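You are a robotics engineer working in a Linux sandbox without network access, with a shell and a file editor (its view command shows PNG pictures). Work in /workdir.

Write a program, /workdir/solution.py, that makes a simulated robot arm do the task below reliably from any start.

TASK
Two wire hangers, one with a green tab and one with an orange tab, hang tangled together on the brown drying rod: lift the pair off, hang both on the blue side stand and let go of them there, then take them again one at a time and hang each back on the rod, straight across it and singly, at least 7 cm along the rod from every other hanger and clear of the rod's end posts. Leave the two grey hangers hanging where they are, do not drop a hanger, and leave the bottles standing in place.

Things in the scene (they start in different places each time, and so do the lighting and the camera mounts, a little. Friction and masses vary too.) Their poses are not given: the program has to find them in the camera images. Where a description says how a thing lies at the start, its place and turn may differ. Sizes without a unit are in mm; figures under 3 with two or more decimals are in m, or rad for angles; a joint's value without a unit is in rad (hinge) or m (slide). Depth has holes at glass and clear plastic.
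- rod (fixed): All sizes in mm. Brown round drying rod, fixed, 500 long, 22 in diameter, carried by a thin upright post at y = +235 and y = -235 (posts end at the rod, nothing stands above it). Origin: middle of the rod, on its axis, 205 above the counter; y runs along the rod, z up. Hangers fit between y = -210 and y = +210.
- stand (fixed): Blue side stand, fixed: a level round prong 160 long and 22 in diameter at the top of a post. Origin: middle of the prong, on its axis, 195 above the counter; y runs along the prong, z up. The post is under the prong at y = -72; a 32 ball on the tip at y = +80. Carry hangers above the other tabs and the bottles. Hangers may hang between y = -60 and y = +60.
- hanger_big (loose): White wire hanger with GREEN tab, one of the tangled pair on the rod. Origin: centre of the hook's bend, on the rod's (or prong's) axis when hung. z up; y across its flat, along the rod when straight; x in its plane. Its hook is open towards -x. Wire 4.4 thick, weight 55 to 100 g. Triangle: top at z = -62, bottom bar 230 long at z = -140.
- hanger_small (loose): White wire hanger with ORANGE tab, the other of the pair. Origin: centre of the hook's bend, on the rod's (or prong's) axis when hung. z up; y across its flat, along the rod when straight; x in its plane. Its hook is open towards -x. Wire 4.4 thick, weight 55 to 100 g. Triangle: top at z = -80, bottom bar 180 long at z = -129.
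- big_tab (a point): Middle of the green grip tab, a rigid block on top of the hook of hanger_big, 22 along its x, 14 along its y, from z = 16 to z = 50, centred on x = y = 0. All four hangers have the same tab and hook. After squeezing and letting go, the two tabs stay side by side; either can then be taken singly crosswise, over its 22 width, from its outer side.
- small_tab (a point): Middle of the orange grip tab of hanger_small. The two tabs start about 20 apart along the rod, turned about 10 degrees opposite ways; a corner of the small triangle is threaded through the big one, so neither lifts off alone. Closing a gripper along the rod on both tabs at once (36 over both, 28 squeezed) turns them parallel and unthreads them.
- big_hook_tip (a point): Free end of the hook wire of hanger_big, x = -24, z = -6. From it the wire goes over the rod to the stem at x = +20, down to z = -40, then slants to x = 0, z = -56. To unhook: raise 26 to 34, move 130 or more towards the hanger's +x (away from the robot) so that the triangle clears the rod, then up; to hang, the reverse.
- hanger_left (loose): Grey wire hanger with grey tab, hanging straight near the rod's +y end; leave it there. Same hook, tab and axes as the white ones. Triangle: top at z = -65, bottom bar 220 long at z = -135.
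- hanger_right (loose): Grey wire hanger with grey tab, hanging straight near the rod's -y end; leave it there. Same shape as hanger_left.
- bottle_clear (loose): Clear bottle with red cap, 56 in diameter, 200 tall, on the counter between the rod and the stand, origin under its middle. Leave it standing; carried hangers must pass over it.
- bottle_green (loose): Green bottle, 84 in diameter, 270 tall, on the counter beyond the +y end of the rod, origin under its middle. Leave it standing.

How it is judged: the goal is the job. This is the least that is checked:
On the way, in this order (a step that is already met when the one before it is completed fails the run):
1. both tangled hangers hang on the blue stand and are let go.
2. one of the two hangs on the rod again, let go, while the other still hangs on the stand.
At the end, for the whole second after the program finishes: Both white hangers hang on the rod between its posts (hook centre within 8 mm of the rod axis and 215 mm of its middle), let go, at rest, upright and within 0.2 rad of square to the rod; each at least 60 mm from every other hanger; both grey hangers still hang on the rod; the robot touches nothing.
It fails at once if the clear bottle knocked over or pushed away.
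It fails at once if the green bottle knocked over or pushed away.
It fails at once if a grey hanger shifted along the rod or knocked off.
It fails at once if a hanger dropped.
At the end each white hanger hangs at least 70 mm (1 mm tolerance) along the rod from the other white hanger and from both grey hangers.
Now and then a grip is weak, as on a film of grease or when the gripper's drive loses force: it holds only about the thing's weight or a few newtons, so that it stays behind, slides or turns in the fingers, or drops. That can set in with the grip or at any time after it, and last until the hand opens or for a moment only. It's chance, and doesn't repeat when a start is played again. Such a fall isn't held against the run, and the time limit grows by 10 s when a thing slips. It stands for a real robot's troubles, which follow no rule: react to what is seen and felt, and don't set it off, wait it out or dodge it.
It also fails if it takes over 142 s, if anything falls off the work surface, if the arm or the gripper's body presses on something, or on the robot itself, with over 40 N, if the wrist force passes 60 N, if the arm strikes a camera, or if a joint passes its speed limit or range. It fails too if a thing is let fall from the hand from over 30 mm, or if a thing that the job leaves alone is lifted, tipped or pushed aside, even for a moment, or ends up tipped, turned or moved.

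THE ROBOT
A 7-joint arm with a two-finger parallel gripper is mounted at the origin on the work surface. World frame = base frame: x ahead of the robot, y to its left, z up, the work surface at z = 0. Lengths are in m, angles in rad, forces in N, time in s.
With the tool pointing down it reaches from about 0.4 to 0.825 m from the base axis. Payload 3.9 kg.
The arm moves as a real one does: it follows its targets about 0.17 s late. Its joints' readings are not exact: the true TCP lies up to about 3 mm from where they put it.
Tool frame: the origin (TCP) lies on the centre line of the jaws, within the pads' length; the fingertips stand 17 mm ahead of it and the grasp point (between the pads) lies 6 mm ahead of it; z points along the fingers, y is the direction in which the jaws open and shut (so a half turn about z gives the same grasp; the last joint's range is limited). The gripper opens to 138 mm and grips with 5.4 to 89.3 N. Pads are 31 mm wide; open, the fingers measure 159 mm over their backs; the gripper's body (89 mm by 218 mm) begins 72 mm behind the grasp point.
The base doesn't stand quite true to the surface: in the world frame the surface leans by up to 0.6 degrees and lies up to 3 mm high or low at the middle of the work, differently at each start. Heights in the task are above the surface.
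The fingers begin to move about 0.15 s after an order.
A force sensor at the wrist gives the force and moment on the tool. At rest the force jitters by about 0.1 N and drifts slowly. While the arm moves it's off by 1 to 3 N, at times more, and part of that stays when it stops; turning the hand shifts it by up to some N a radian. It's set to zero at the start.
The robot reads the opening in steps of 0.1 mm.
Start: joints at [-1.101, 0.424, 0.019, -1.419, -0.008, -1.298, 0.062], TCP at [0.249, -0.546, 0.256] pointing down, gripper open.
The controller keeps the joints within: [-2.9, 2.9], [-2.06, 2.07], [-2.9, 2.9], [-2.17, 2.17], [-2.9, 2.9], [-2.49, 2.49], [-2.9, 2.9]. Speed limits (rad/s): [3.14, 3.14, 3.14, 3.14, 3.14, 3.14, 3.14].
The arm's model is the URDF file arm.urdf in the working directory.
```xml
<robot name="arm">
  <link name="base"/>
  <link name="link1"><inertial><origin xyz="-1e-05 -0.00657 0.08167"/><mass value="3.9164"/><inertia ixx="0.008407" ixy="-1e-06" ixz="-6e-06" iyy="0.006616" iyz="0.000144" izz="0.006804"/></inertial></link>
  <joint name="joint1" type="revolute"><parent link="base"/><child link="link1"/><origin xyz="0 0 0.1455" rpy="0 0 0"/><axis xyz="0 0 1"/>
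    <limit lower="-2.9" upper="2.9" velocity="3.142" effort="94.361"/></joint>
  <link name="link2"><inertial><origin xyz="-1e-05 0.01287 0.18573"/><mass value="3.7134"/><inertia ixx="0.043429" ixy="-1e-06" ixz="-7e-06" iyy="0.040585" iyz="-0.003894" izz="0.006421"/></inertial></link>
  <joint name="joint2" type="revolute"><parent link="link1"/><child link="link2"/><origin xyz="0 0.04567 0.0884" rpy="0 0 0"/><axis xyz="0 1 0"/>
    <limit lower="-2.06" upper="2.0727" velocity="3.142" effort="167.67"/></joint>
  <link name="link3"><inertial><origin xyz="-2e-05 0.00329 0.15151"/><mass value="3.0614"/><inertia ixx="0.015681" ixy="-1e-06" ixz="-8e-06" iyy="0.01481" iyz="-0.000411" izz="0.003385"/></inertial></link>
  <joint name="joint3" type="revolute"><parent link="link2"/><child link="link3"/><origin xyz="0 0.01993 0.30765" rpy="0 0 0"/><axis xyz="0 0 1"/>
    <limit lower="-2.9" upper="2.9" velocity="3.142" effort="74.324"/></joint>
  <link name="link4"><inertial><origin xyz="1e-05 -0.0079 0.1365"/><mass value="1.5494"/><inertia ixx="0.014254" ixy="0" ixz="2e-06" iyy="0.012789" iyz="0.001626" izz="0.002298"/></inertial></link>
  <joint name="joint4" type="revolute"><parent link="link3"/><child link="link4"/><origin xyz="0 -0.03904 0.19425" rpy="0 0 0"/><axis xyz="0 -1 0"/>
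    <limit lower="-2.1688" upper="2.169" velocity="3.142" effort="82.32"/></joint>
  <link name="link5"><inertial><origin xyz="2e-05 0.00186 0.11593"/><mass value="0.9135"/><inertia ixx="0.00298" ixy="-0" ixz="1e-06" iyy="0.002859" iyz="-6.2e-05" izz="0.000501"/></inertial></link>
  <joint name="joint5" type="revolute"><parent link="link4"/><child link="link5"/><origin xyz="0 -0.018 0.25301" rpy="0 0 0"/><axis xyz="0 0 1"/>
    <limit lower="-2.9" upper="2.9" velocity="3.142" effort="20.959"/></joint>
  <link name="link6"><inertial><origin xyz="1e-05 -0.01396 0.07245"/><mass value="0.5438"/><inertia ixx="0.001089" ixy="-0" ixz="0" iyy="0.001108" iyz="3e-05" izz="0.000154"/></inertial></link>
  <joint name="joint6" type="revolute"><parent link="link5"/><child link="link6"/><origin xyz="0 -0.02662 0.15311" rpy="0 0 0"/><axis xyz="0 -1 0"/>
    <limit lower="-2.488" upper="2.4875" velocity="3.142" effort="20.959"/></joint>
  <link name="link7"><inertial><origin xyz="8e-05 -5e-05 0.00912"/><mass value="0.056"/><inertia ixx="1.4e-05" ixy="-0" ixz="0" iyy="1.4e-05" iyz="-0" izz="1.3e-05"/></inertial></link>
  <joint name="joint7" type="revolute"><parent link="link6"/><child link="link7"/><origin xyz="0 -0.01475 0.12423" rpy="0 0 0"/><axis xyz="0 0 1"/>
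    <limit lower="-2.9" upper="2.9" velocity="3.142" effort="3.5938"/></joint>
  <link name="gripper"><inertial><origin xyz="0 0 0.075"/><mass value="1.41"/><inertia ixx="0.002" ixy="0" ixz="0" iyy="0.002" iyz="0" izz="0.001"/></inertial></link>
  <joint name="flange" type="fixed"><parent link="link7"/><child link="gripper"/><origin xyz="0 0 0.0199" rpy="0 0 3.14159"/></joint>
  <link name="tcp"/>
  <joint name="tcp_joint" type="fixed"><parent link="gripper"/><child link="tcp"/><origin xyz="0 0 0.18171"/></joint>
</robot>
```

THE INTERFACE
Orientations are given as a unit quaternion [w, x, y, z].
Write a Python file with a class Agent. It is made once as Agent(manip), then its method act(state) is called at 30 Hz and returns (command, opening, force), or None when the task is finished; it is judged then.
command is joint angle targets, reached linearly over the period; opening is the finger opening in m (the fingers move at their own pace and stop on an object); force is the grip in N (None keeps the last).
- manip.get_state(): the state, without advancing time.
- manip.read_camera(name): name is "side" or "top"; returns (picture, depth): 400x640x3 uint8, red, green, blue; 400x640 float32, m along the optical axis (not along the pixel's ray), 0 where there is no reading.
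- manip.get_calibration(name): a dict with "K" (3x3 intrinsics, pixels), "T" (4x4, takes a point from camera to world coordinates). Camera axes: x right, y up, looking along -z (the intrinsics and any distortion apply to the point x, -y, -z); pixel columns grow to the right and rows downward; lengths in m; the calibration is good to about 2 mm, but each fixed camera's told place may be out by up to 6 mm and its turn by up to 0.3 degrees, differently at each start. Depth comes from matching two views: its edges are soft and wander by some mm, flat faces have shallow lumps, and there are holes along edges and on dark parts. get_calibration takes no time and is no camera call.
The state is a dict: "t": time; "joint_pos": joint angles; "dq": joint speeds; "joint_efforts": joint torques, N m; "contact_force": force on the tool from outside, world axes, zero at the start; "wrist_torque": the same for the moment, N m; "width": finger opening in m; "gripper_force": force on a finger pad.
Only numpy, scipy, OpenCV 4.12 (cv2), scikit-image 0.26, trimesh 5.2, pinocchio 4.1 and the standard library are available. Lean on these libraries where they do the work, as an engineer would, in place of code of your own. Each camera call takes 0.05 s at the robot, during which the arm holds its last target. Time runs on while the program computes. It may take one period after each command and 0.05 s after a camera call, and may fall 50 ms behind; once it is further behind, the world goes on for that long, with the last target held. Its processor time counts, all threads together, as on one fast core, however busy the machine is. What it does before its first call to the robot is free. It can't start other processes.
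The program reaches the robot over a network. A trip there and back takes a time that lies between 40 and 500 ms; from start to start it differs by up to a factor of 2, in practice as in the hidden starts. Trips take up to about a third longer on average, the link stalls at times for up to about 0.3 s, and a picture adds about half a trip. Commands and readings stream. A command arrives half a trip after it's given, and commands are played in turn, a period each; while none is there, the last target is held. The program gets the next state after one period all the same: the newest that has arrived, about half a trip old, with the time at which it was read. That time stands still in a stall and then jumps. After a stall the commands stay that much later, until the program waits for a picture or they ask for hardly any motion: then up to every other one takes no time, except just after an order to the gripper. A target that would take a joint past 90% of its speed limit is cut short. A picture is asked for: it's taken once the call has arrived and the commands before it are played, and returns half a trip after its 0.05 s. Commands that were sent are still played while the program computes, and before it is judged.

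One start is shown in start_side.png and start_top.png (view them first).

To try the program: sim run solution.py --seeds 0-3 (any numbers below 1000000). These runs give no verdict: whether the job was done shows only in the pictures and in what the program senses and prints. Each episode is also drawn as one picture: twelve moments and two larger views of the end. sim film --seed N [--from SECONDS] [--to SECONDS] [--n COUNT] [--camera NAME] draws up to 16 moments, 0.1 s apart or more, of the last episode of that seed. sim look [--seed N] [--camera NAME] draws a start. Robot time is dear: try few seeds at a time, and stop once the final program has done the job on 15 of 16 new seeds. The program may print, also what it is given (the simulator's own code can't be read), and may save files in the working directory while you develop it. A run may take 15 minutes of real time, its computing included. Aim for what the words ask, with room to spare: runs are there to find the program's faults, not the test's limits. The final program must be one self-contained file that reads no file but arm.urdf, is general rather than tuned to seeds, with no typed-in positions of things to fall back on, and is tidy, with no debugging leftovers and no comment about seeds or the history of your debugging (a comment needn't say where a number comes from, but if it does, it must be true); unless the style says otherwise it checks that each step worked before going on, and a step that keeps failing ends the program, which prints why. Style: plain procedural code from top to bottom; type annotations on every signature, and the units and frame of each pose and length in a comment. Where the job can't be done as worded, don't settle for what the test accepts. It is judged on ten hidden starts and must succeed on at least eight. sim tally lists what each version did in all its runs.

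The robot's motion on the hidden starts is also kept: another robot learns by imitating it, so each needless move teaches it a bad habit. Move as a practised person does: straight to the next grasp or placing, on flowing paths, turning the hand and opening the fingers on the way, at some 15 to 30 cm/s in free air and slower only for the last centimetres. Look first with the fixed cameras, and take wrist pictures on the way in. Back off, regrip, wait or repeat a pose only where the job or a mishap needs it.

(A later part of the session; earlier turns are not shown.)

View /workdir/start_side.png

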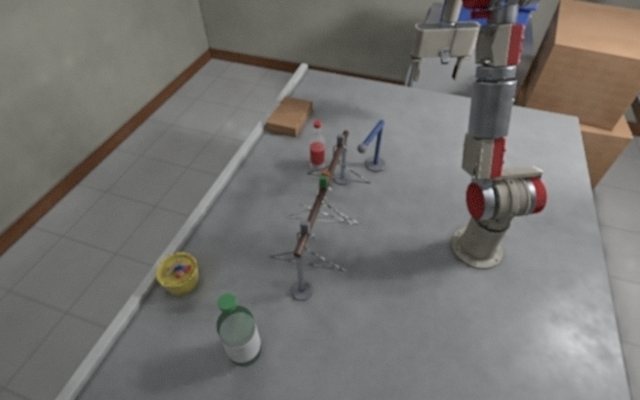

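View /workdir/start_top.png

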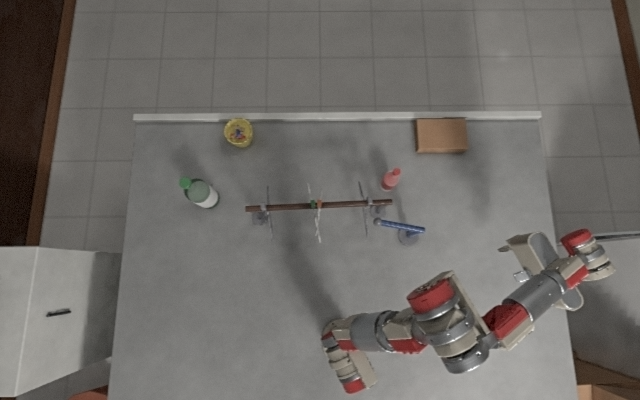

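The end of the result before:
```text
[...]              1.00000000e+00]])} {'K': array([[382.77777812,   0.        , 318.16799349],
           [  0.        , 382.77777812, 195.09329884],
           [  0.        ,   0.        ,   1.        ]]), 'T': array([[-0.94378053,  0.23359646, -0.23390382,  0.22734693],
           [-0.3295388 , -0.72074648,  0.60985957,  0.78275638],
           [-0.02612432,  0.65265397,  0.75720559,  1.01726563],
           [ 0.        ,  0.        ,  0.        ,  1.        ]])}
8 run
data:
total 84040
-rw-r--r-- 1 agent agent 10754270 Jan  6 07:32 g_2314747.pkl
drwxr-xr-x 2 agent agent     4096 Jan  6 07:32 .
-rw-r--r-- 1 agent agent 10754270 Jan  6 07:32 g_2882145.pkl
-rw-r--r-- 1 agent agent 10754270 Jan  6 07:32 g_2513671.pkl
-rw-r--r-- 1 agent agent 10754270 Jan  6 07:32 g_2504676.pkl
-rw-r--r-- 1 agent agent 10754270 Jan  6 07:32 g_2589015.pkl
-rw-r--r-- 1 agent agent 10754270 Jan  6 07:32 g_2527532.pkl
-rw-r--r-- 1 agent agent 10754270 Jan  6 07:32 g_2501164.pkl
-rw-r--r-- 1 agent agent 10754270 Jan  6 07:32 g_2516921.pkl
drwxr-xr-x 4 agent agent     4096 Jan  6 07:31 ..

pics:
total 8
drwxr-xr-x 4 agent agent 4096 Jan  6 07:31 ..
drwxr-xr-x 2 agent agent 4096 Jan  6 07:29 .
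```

```bash
cd /workdir; ls -la . pics; cd data; i=0; for n in 2589015 2527532 2501164 2516921 2504676 2513671 2882145 2314747; do mv g_$n.pkl s$i.pkl; i=$((i+1)); done; cd ..
cat > v.py <<'E'
import pickle,cv2,numpy as np
D=[pickle.load(open(f'data/s{i}.pkl','rb')) for i in range(8)]
a=[cv2.resize(d['top'][0][0][130:290,160:480],None,fx=2.5,fy=2.5,interpolation=cv2.INTER_CUBIC) for d in D]
cv2.imwrite('a.png',np.vstack([np.hstack(a[i:i+2]) for i in range(0,8,2)])[...,::-1])
a=[cv2.resize(d['side'][0][0][80:380,200:440],None,fx=2,fy=2,interpolation=cv2.INTER_CUBIC) for d in D]
cv2.imwrite('b.png',np.vstack([np.hstack(a[i:i+4]) for i in range(0,8,4)])[...,::-1])
E
python v.py
```

View /workdir/a.png

View /workdir/b.png

```text
.:
total 620
drwxr-xr-x  4 agent agent   4096 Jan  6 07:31 .
drwxr-xr-x 23 root  root    4096 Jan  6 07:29 ..
-rw-r--r--  1 agent agent   3475 Jan  1  1970 arm.urdf
drwxr-xr-x  2 agent agent   4096 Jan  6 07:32 data
-rw-r--r--  1 agent agent    509 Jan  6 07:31 grab.py
drwxr-xr-x  2 agent agent   4096 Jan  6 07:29 pics
-rw-r--r--  1 agent agent 300168 Jan  1  1970 start_side.png
-rw-r--r--  1 agent agent 306441 Jan  1  1970 start_top.png

pics:
total 8
drwxr-xr-x 2 agent agent 4096 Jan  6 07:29 .
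drwxr-xr-x 4 agent agent 4096 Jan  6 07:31 ..
```

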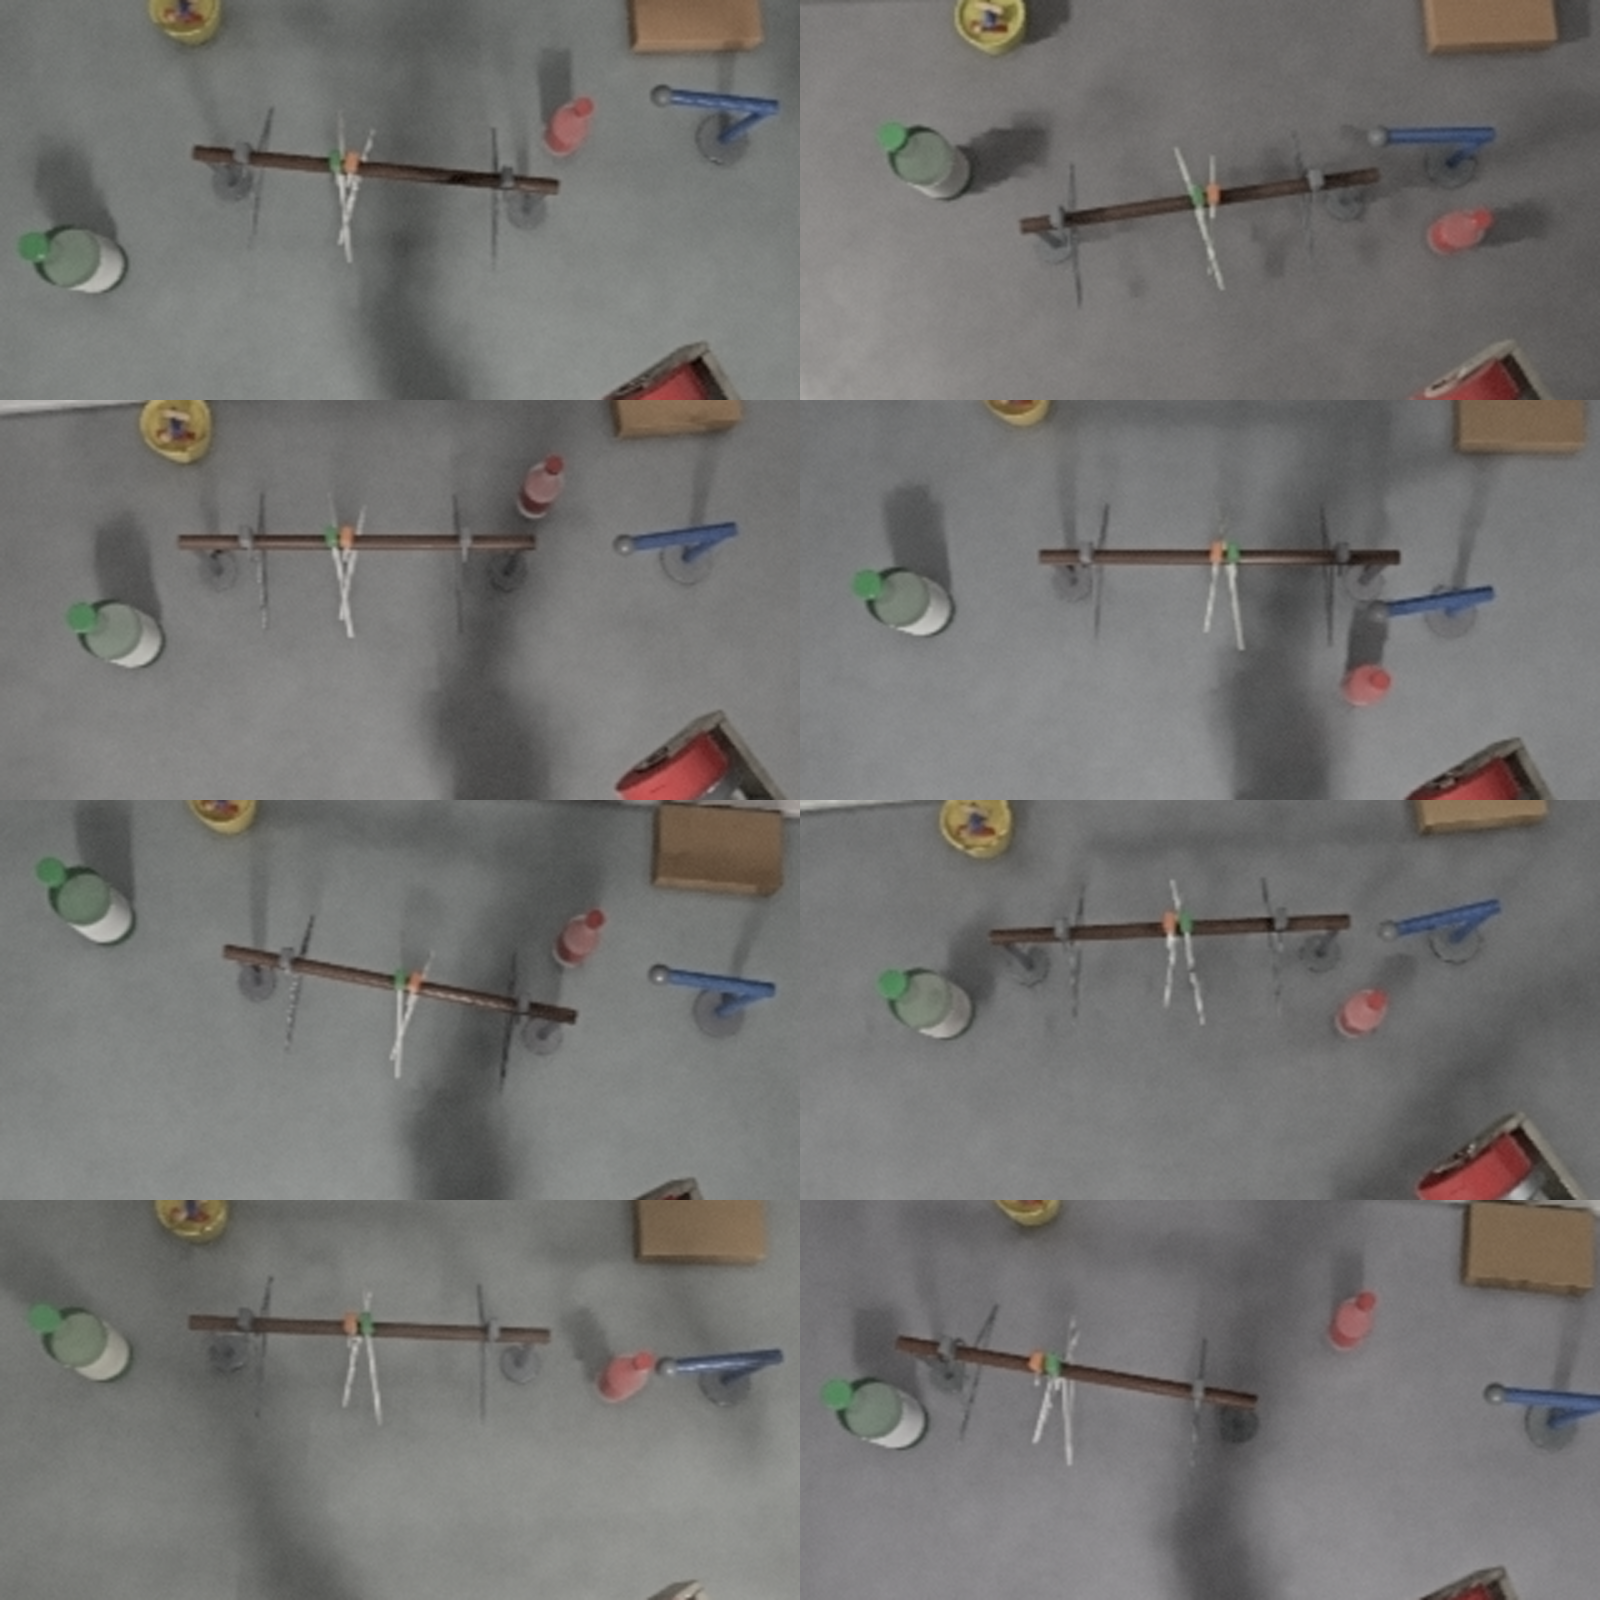

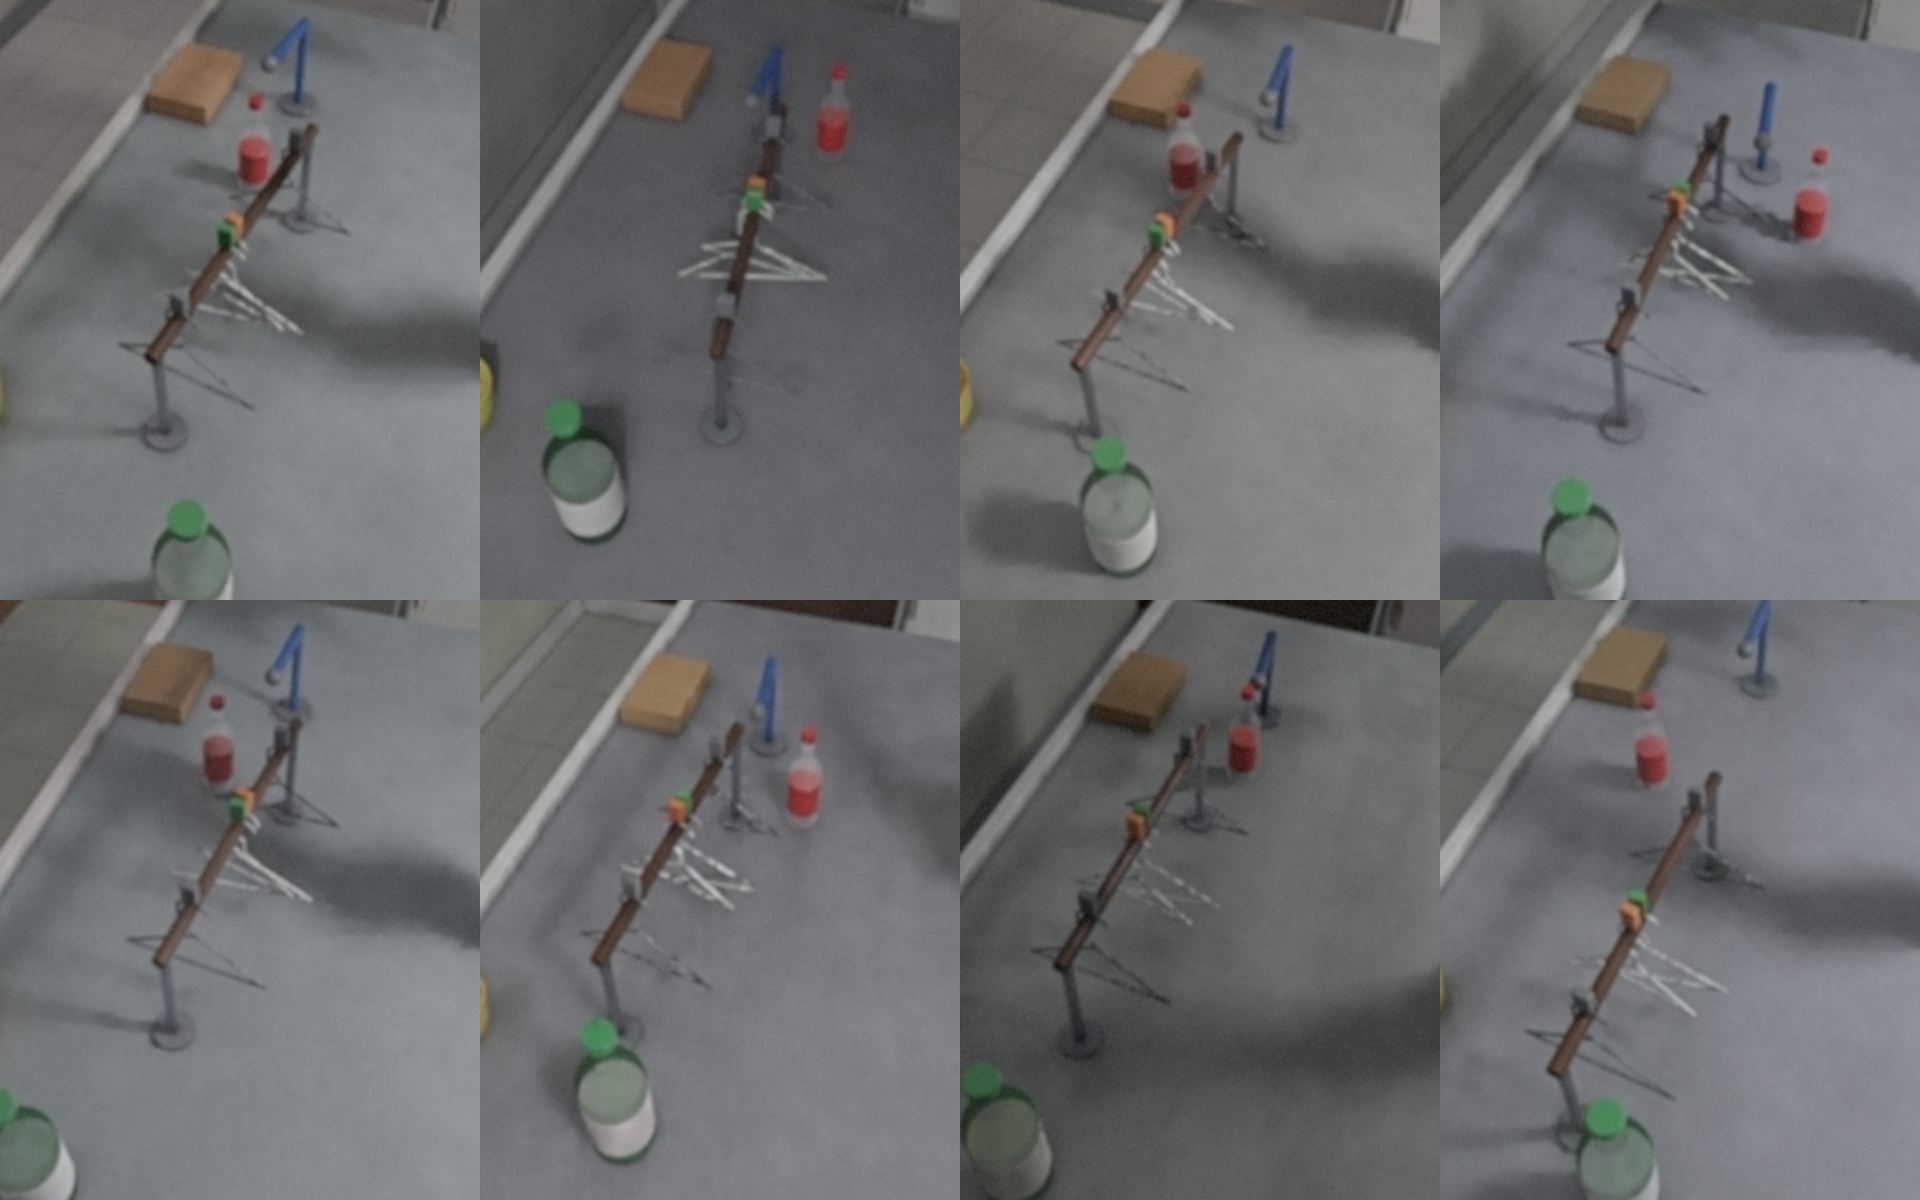

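```bash
cd /workdir; cat > v.py <<'E'
import pickle,cv2,numpy as np
D=[pickle.load(open(f'data/s{i}.pkl','rb')) for i in range(8)]
def cloud(dep,cal):
    K,T=cal['K'],cal['T'];v,u=np.mgrid[:400,:640]
    p=np.stack([(u-K[0,2])/K[0,0]*dep,-(v-K[1,2])/K[1,1]*dep,-dep],-1)
    return p@T[:3,:3].T+T[:3,3]
rows=[]
for i in (0,3,6):
    d=D[i];r=[]
    for n,sl in (('top',np.s_[140:260,220:480]),):
        im,dep=d[n][0];P=cloud(dep,d[n+'_cal'])
        z=cv2.applyColorMap(np.clip((P[...,2]+.02)/.3*255,0,255).astype('u1'),cv2.COLORMAP_TURBO);z[dep==0]=0
        r+= [im[sl][...,::-1],z[sl]]
    rows.append(cv2.resize(np.hstack(r),None,fx=3.6,fy=3.6,interpolation=cv2.INTER_NEAREST))
cv2.imwrite('a.png',np.vstack(rows))
r=[]
for i in (0,3):
    d=D[i]
    for n,sl in (('side',np.s_[80:320,260:410]),):
        im,dep=d[n][0];P=cloud(dep,d[n+'_cal'])
        z=cv2.applyColorMap(np.clip((P[...,2]+.02)/.3*255,0,255).astype('u1'),cv2.COLORMAP_TURBO);z[dep==0]=0
        r+= [im[sl][...,::-1],z[sl]]
cv2.imwrite('b.png',cv2.resize(np.hstack(r),None,fx=3.2,fy=3.2,interpolation=cv2.INTER_NEAREST))
for d in D:
  for n in ('top','side'):
    a,b=d[n][0],d[n][1]
    m=(a[1]>0)&(b[1]>0)
    print(n,np.std(a[0].astype(float)-b[0]),np.median(np.abs(a[1]-b[1])[m]))
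E
python v.py
```

View /workdir/a.png

View /workdir/b.png

```text
top 2.2230106437036663 0.0039873123
side 2.154365743232851 0.0036678314
top 2.203277362906692 0.003905654
side 2.3542714733188568 0.0031750798
top 2.2280737974952474 0.004109144
side 2.130664460124949 0.0039498806
top 2.3079449236942824 0.0039885044
side 2.3606594213920182 0.0034172535
top 2.4421791772477057 0.0041754246
side 2.13909330829992 0.0037050247
top 2.199637464196611 0.00400424
side 2.2286170909436787 0.0035728216
top 2.2065715081494606 0.0038116574
side 2.8621833019972307 0.00319314
top 2.3012752942439096 0.0040698647
side 2.1371093311704135 0.0035008192
```

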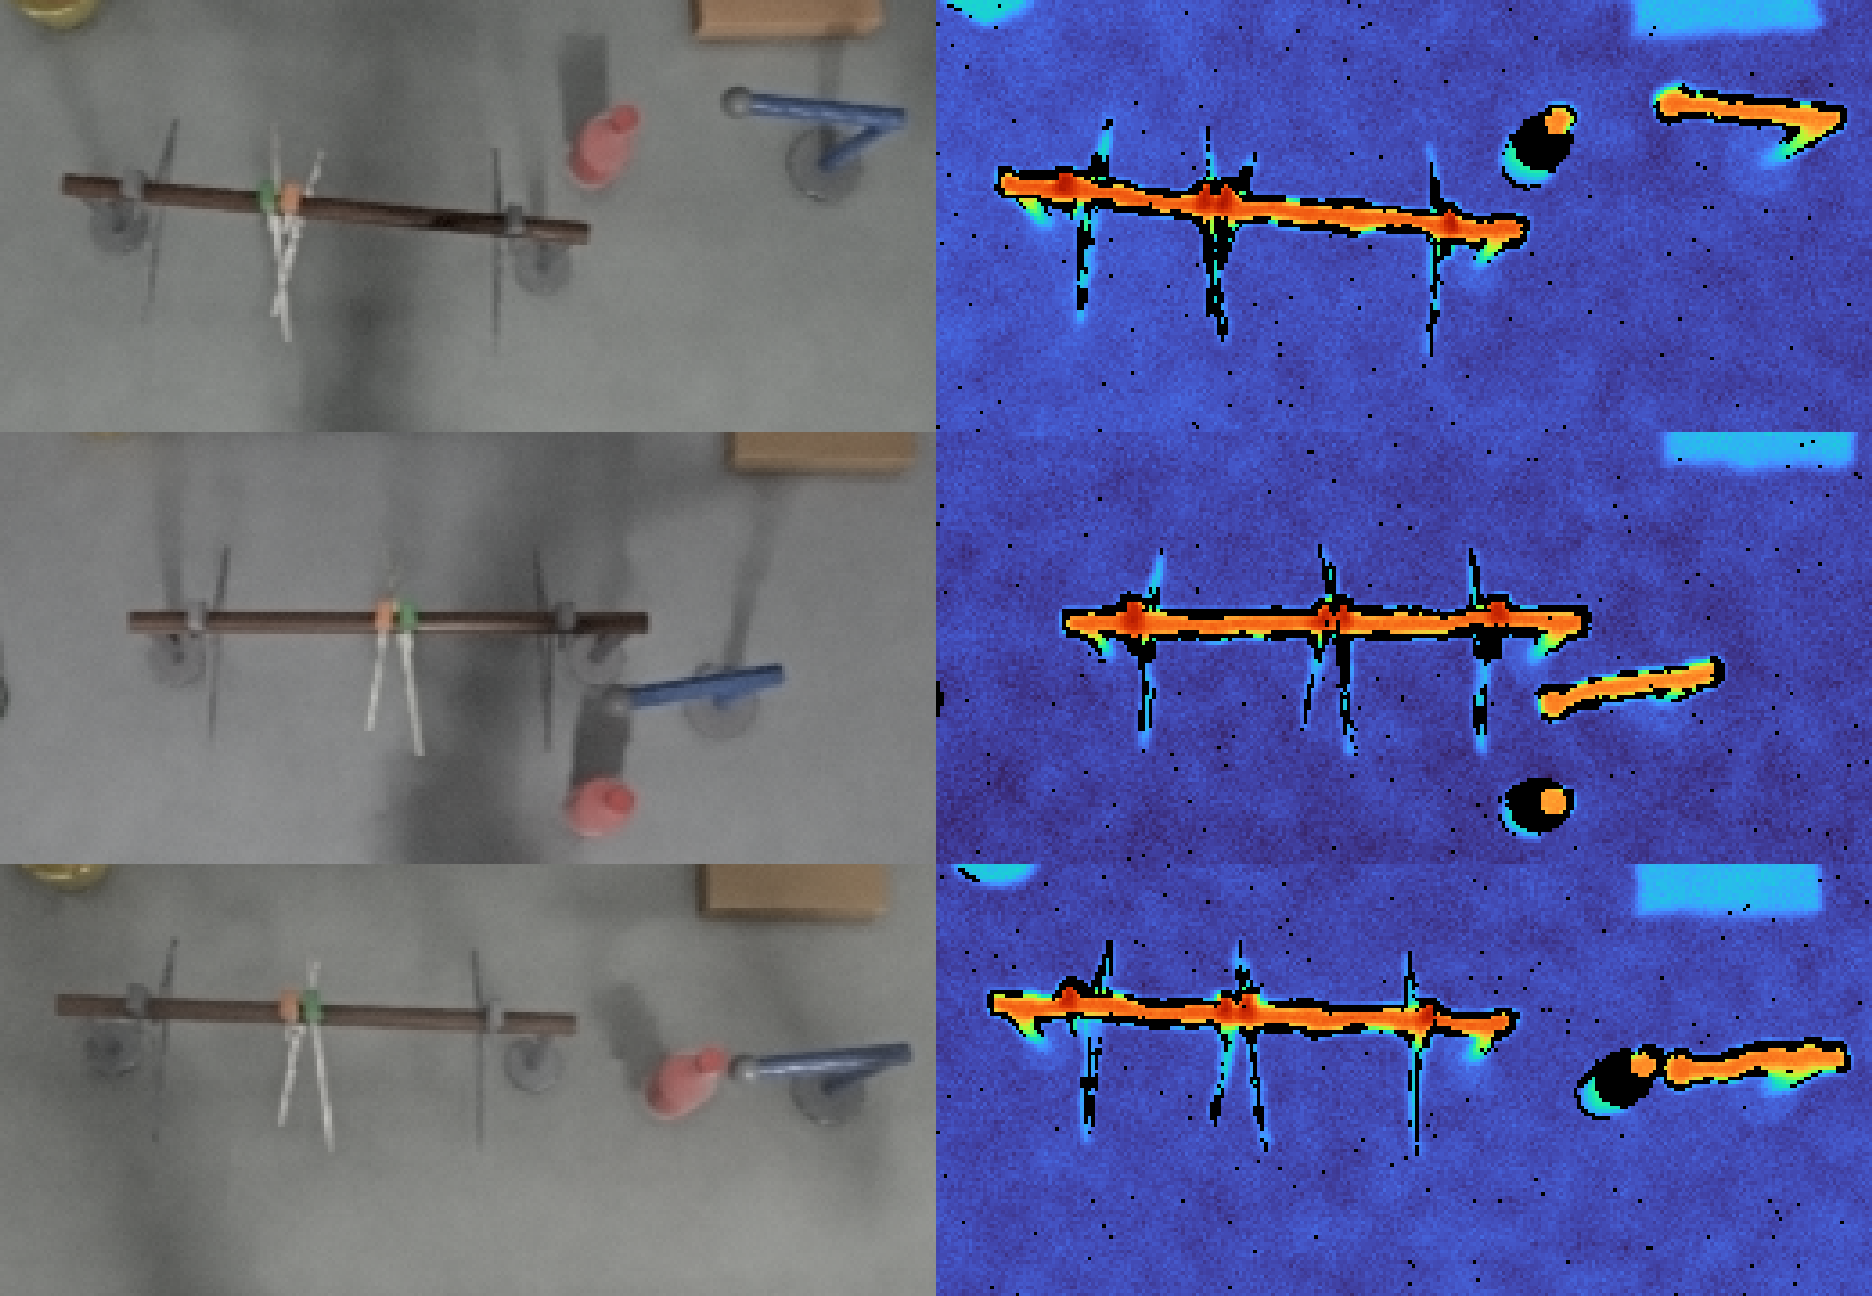

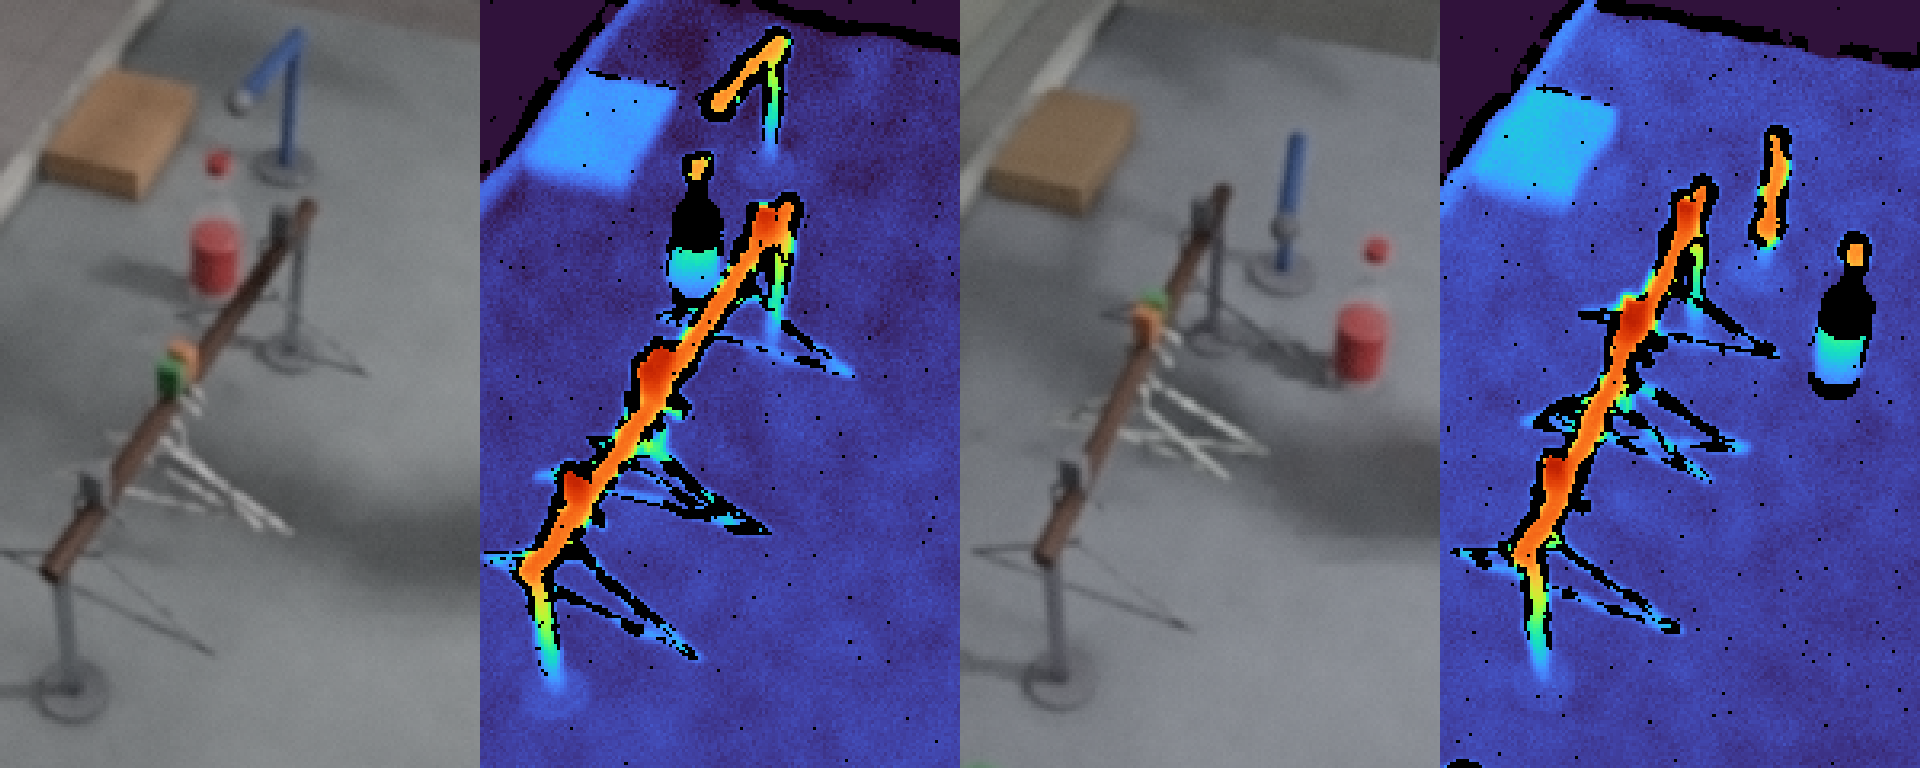

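```bash
cd /workdir; cat > p.py <<'E'
import pickle,cv2,numpy as np
from scipy import ndimage as ndi
np.set_printoptions(precision=4,suppress=True,linewidth=160)
D=[pickle.load(open(f'data/s{i}.pkl','rb')) for i in range(8)]
def rays(cal):
    K,T=cal['K'],cal['T'];v,u=np.mgrid[:400,:640]
    return np.stack([(u-K[0,2])/K[0,0],-(v-K[1,2])/K[1,1],-np.ones(u.shape)],-1)@T[:3,:3].T
for i,d in enumerate(D):
  for n in ('top','side'):
    im,dep=d[n][0];cal=d[n+'_cal'];R=rays(cal);o=cal['T'][:3,3];P=o+R*dep[...,None]
    m=(dep>0)&(abs(P[...,2])<.03)&(P[...,0]>.2)&(P[...,0]<.8)&(abs(P[...,1])<.6)
    Q=P[m];A=np.c_[Q[:,0]-.5,Q[:,1],np.ones(len(Q))];k=np.ones(len(Q),bool)
    for _ in range(3):
        c=np.linalg.lstsq(A[k],Q[k,2],rcond=None)[0];r=Q[:,2]-A@c;k=abs(r)<2.5*r[k].std()
    H=P[...,2]-(c[0]*(P[...,0]-.5)+c[1]*P[...,1]+c[2])
    f=im.astype(float);bg=np.median(f[m],0);g=f/bg;g/=g.sum(-1,keepdims=True)+.05
    hsv=cv2.cvtColor((f/bg*.5).astype('f4'),cv2.COLOR_RGB2HSV)
    box=(dep>0)&(P[...,0]>.25)&(P[...,0]<.85)&(abs(P[...,1])<.7)&(H>.17)&(H<.23)
    out=[]
    for nm,mm in (('rod',(hsv[...,0]<35)&(hsv[...,0]>5)&(hsv[...,1]>.2)),('st',(abs(hsv[...,0]-220)<20)&(hsv[...,1]>.3))):
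        mm=mm&box;l,_=ndi.label(ndi.binary_dilation(mm,iterations=8));b=np.bincount(l[mm]).argmax();mm&=l==b
        q=P[mm];u=np.linalg.svd(q[:,:2]-q[:,:2].mean(0),full_matrices=False)[2][0];u*=np.sign(u[1]);s=q[:,:2]@u
        cc=q[:,:2].mean(0);cc+=u*((s.max()+s.min())/2-cc@u)
        out+=[nm,cc,round(np.degrees(np.arctan2(-u[0],u[1])),1),round(np.ptp(s),3),round(np.median(H[mm]),4),np.median(hsv[mm],0).round(2)]
    print(i,n,np.degrees(c[:2]).round(2),c[2].round(4),r[k].std().round(4),*out)
E
python p.py; sim look --seed 0; sim look --seed 0 --camera xx; ls pics
```

```text
0 top [-0.   0.4] 0.0051 0.0033 rod [0.4998 0.0995] -6.5 0.507 0.2095 [18.74  0.3   0.28] st [ 0.5834 -0.3967] -8.5 0.146 0.1974 [221.74   0.38   0.49]
0 side [-0.22  0.5 ] -0.0035 0.0025 rod [0.4912 0.0964] -6.3 0.504 0.2118 [17.    0.31  0.33] st [ 0.5747 -0.4095] -7.6 0.171 0.1979 [221.1    0.45   0.5 ]
1 top [-0.6   0.26] -0.0007 0.0035 rod [0.453  0.0794] 6.3 0.488 0.2086 [22.46  0.23  0.3 ] st [ 0.5344 -0.2628] -1.8 0.139 0.1968 [218.91   0.4    0.5 ]
1 side [-0.59 -0.03] -0.0017 0.0026 rod [0.4464 0.154 ] 5.6 0.135 0.2127 [21.53  0.3   0.3 ] st [ 0.5342 -0.2847] 0.1 0.165 0.1976 [218.92   0.49   0.45]
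2 top [0.25 0.43] 0.0048 0.0034 rod [0.5479 0.1222] -5.9 0.487 0.2091 [18.02  0.25  0.35] st [ 0.5107 -0.3423] 2.7 0.144 0.1985 [222.71   0.37   0.47]
2 side [0.37 0.53] -0.0077 0.0026 rod [0.5463 0.1154] -5.7 0.522 0.2115 [18.02  0.27  0.4 ] st [ 0.5131 -0.3476] 3.7 0.148 0.1992 [222.16   0.41   0.48]
3 top [0.57 0.02] 0.0003 0.0035 rod [0.4967 0.0633] 1.4 0.492 0.211 [19.79  0.27  0.32] st [ 0.4453 -0.248 ] 9.8 0.145 0.1995 [220.03   0.39   0.43]
3 side [ 0.58 -0.13] 0.001 0.0025 rod [0.494  0.0703] 1.1 0.493 0.211 [19.67  0.32  0.37] st [ 0.4427 -0.2518] 11.9 0.164 0.1981 [219.42   0.43   0.45]
4 top [-0.44 -0.12] -0.0054 0.0034 rod [0.4802 0.0791] -5.8 0.495 0.2102 [16.59  0.25  0.32] st [ 0.5197 -0.3781] -2.0 0.146 0.1987 [219.74   0.38   0.5 ]
4 side [-0.5   0.07] -0.0036 0.0025 rod [0.4823 0.0926] -5.5 0.479 0.2117 [16.39  0.26  0.39] st [ 0.5261 -0.3727] -2.9 0.133 0.1979 [219.4    0.4    0.47]
5 top [-0.04  0.53] -0.0019 0.0034 rod [0.5508 0.1048] -3.4 0.497 0.2087 [19.97  0.27  0.31] st [ 0.5308 -0.2892] 6.4 0.145 0.1973 [220.94   0.4    0.5 ]
5 side [0.02 0.65] -0.0032 0.0025 rod [0.55   0.0926] -2.9 0.521 0.2111 [20.04  0.33  0.32] st [ 0.5317 -0.2867] 8.2 0.141 0.1972 [220.38   0.44   0.49]
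picture: /workdir/pics/look_1.png
look_1.png
Traceback (most recent call last):
  File "/workdir/p.py", line 21, in <module>
    mm=mm&box;l,_=ndi.label(ndi.binary_dilation(mm,iterations=8));b=np.bincount(l[mm]).argmax();mm&=l==b
                                                                    ~~~~~~~~~~~~~~~~~~~~~~~~~^^
ValueError: attempt to get argmax of an empty sequence
refused: cameras: side, top
```

View /workdir/pics/look_1.png

```bash
cd /workdir; cat > v.py <<'E'
import pickle,cv2,numpy as np
D=[pickle.load(open(f'data/s{i}.pkl','rb')) for i in range(8)]
a=[cv2.resize(d['top'][0][0][190:330,470:640],None,fx=4,fy=4,interpolation=cv2.INTER_CUBIC) for d in D[:2]]
b=[cv2.resize(d['side'][0][0][0:140,370:540],None,fx=4,fy=4,interpolation=cv2.INTER_CUBIC) for d in D[:2]]
cv2.imwrite('a.png',np.vstack([np.hstack(a),np.hstack(b)])[...,::-1])
for d in D:
    print(d['top'][0][0][120:300,200:480].reshape(-1,3).mean(0))
E
python v.py
```

View /workdir/a.png

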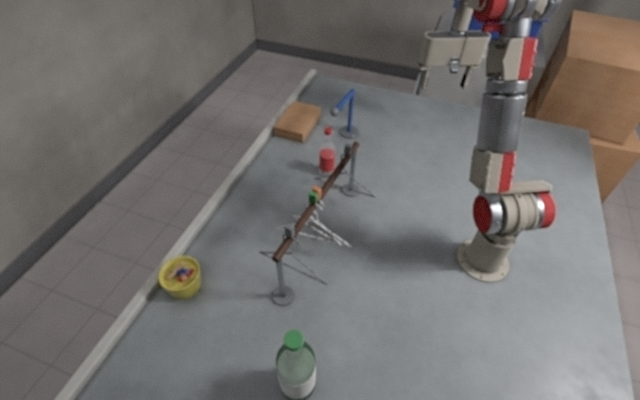

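```text
[115.96666667 115.47660714 111.85311508]
[109.49335317 105.20797619 102.30496032]
[116.34015873 113.22505952 110.78680556]
[117.56242063 115.72462302 114.92267857]
[115.6615873  115.80210317 112.9727381 ]
[111.00402778 108.87855159 107.04109127]
[120.58400794 120.0359127  115.62073413]
[117.73863095 114.47992063 114.85301587]
```

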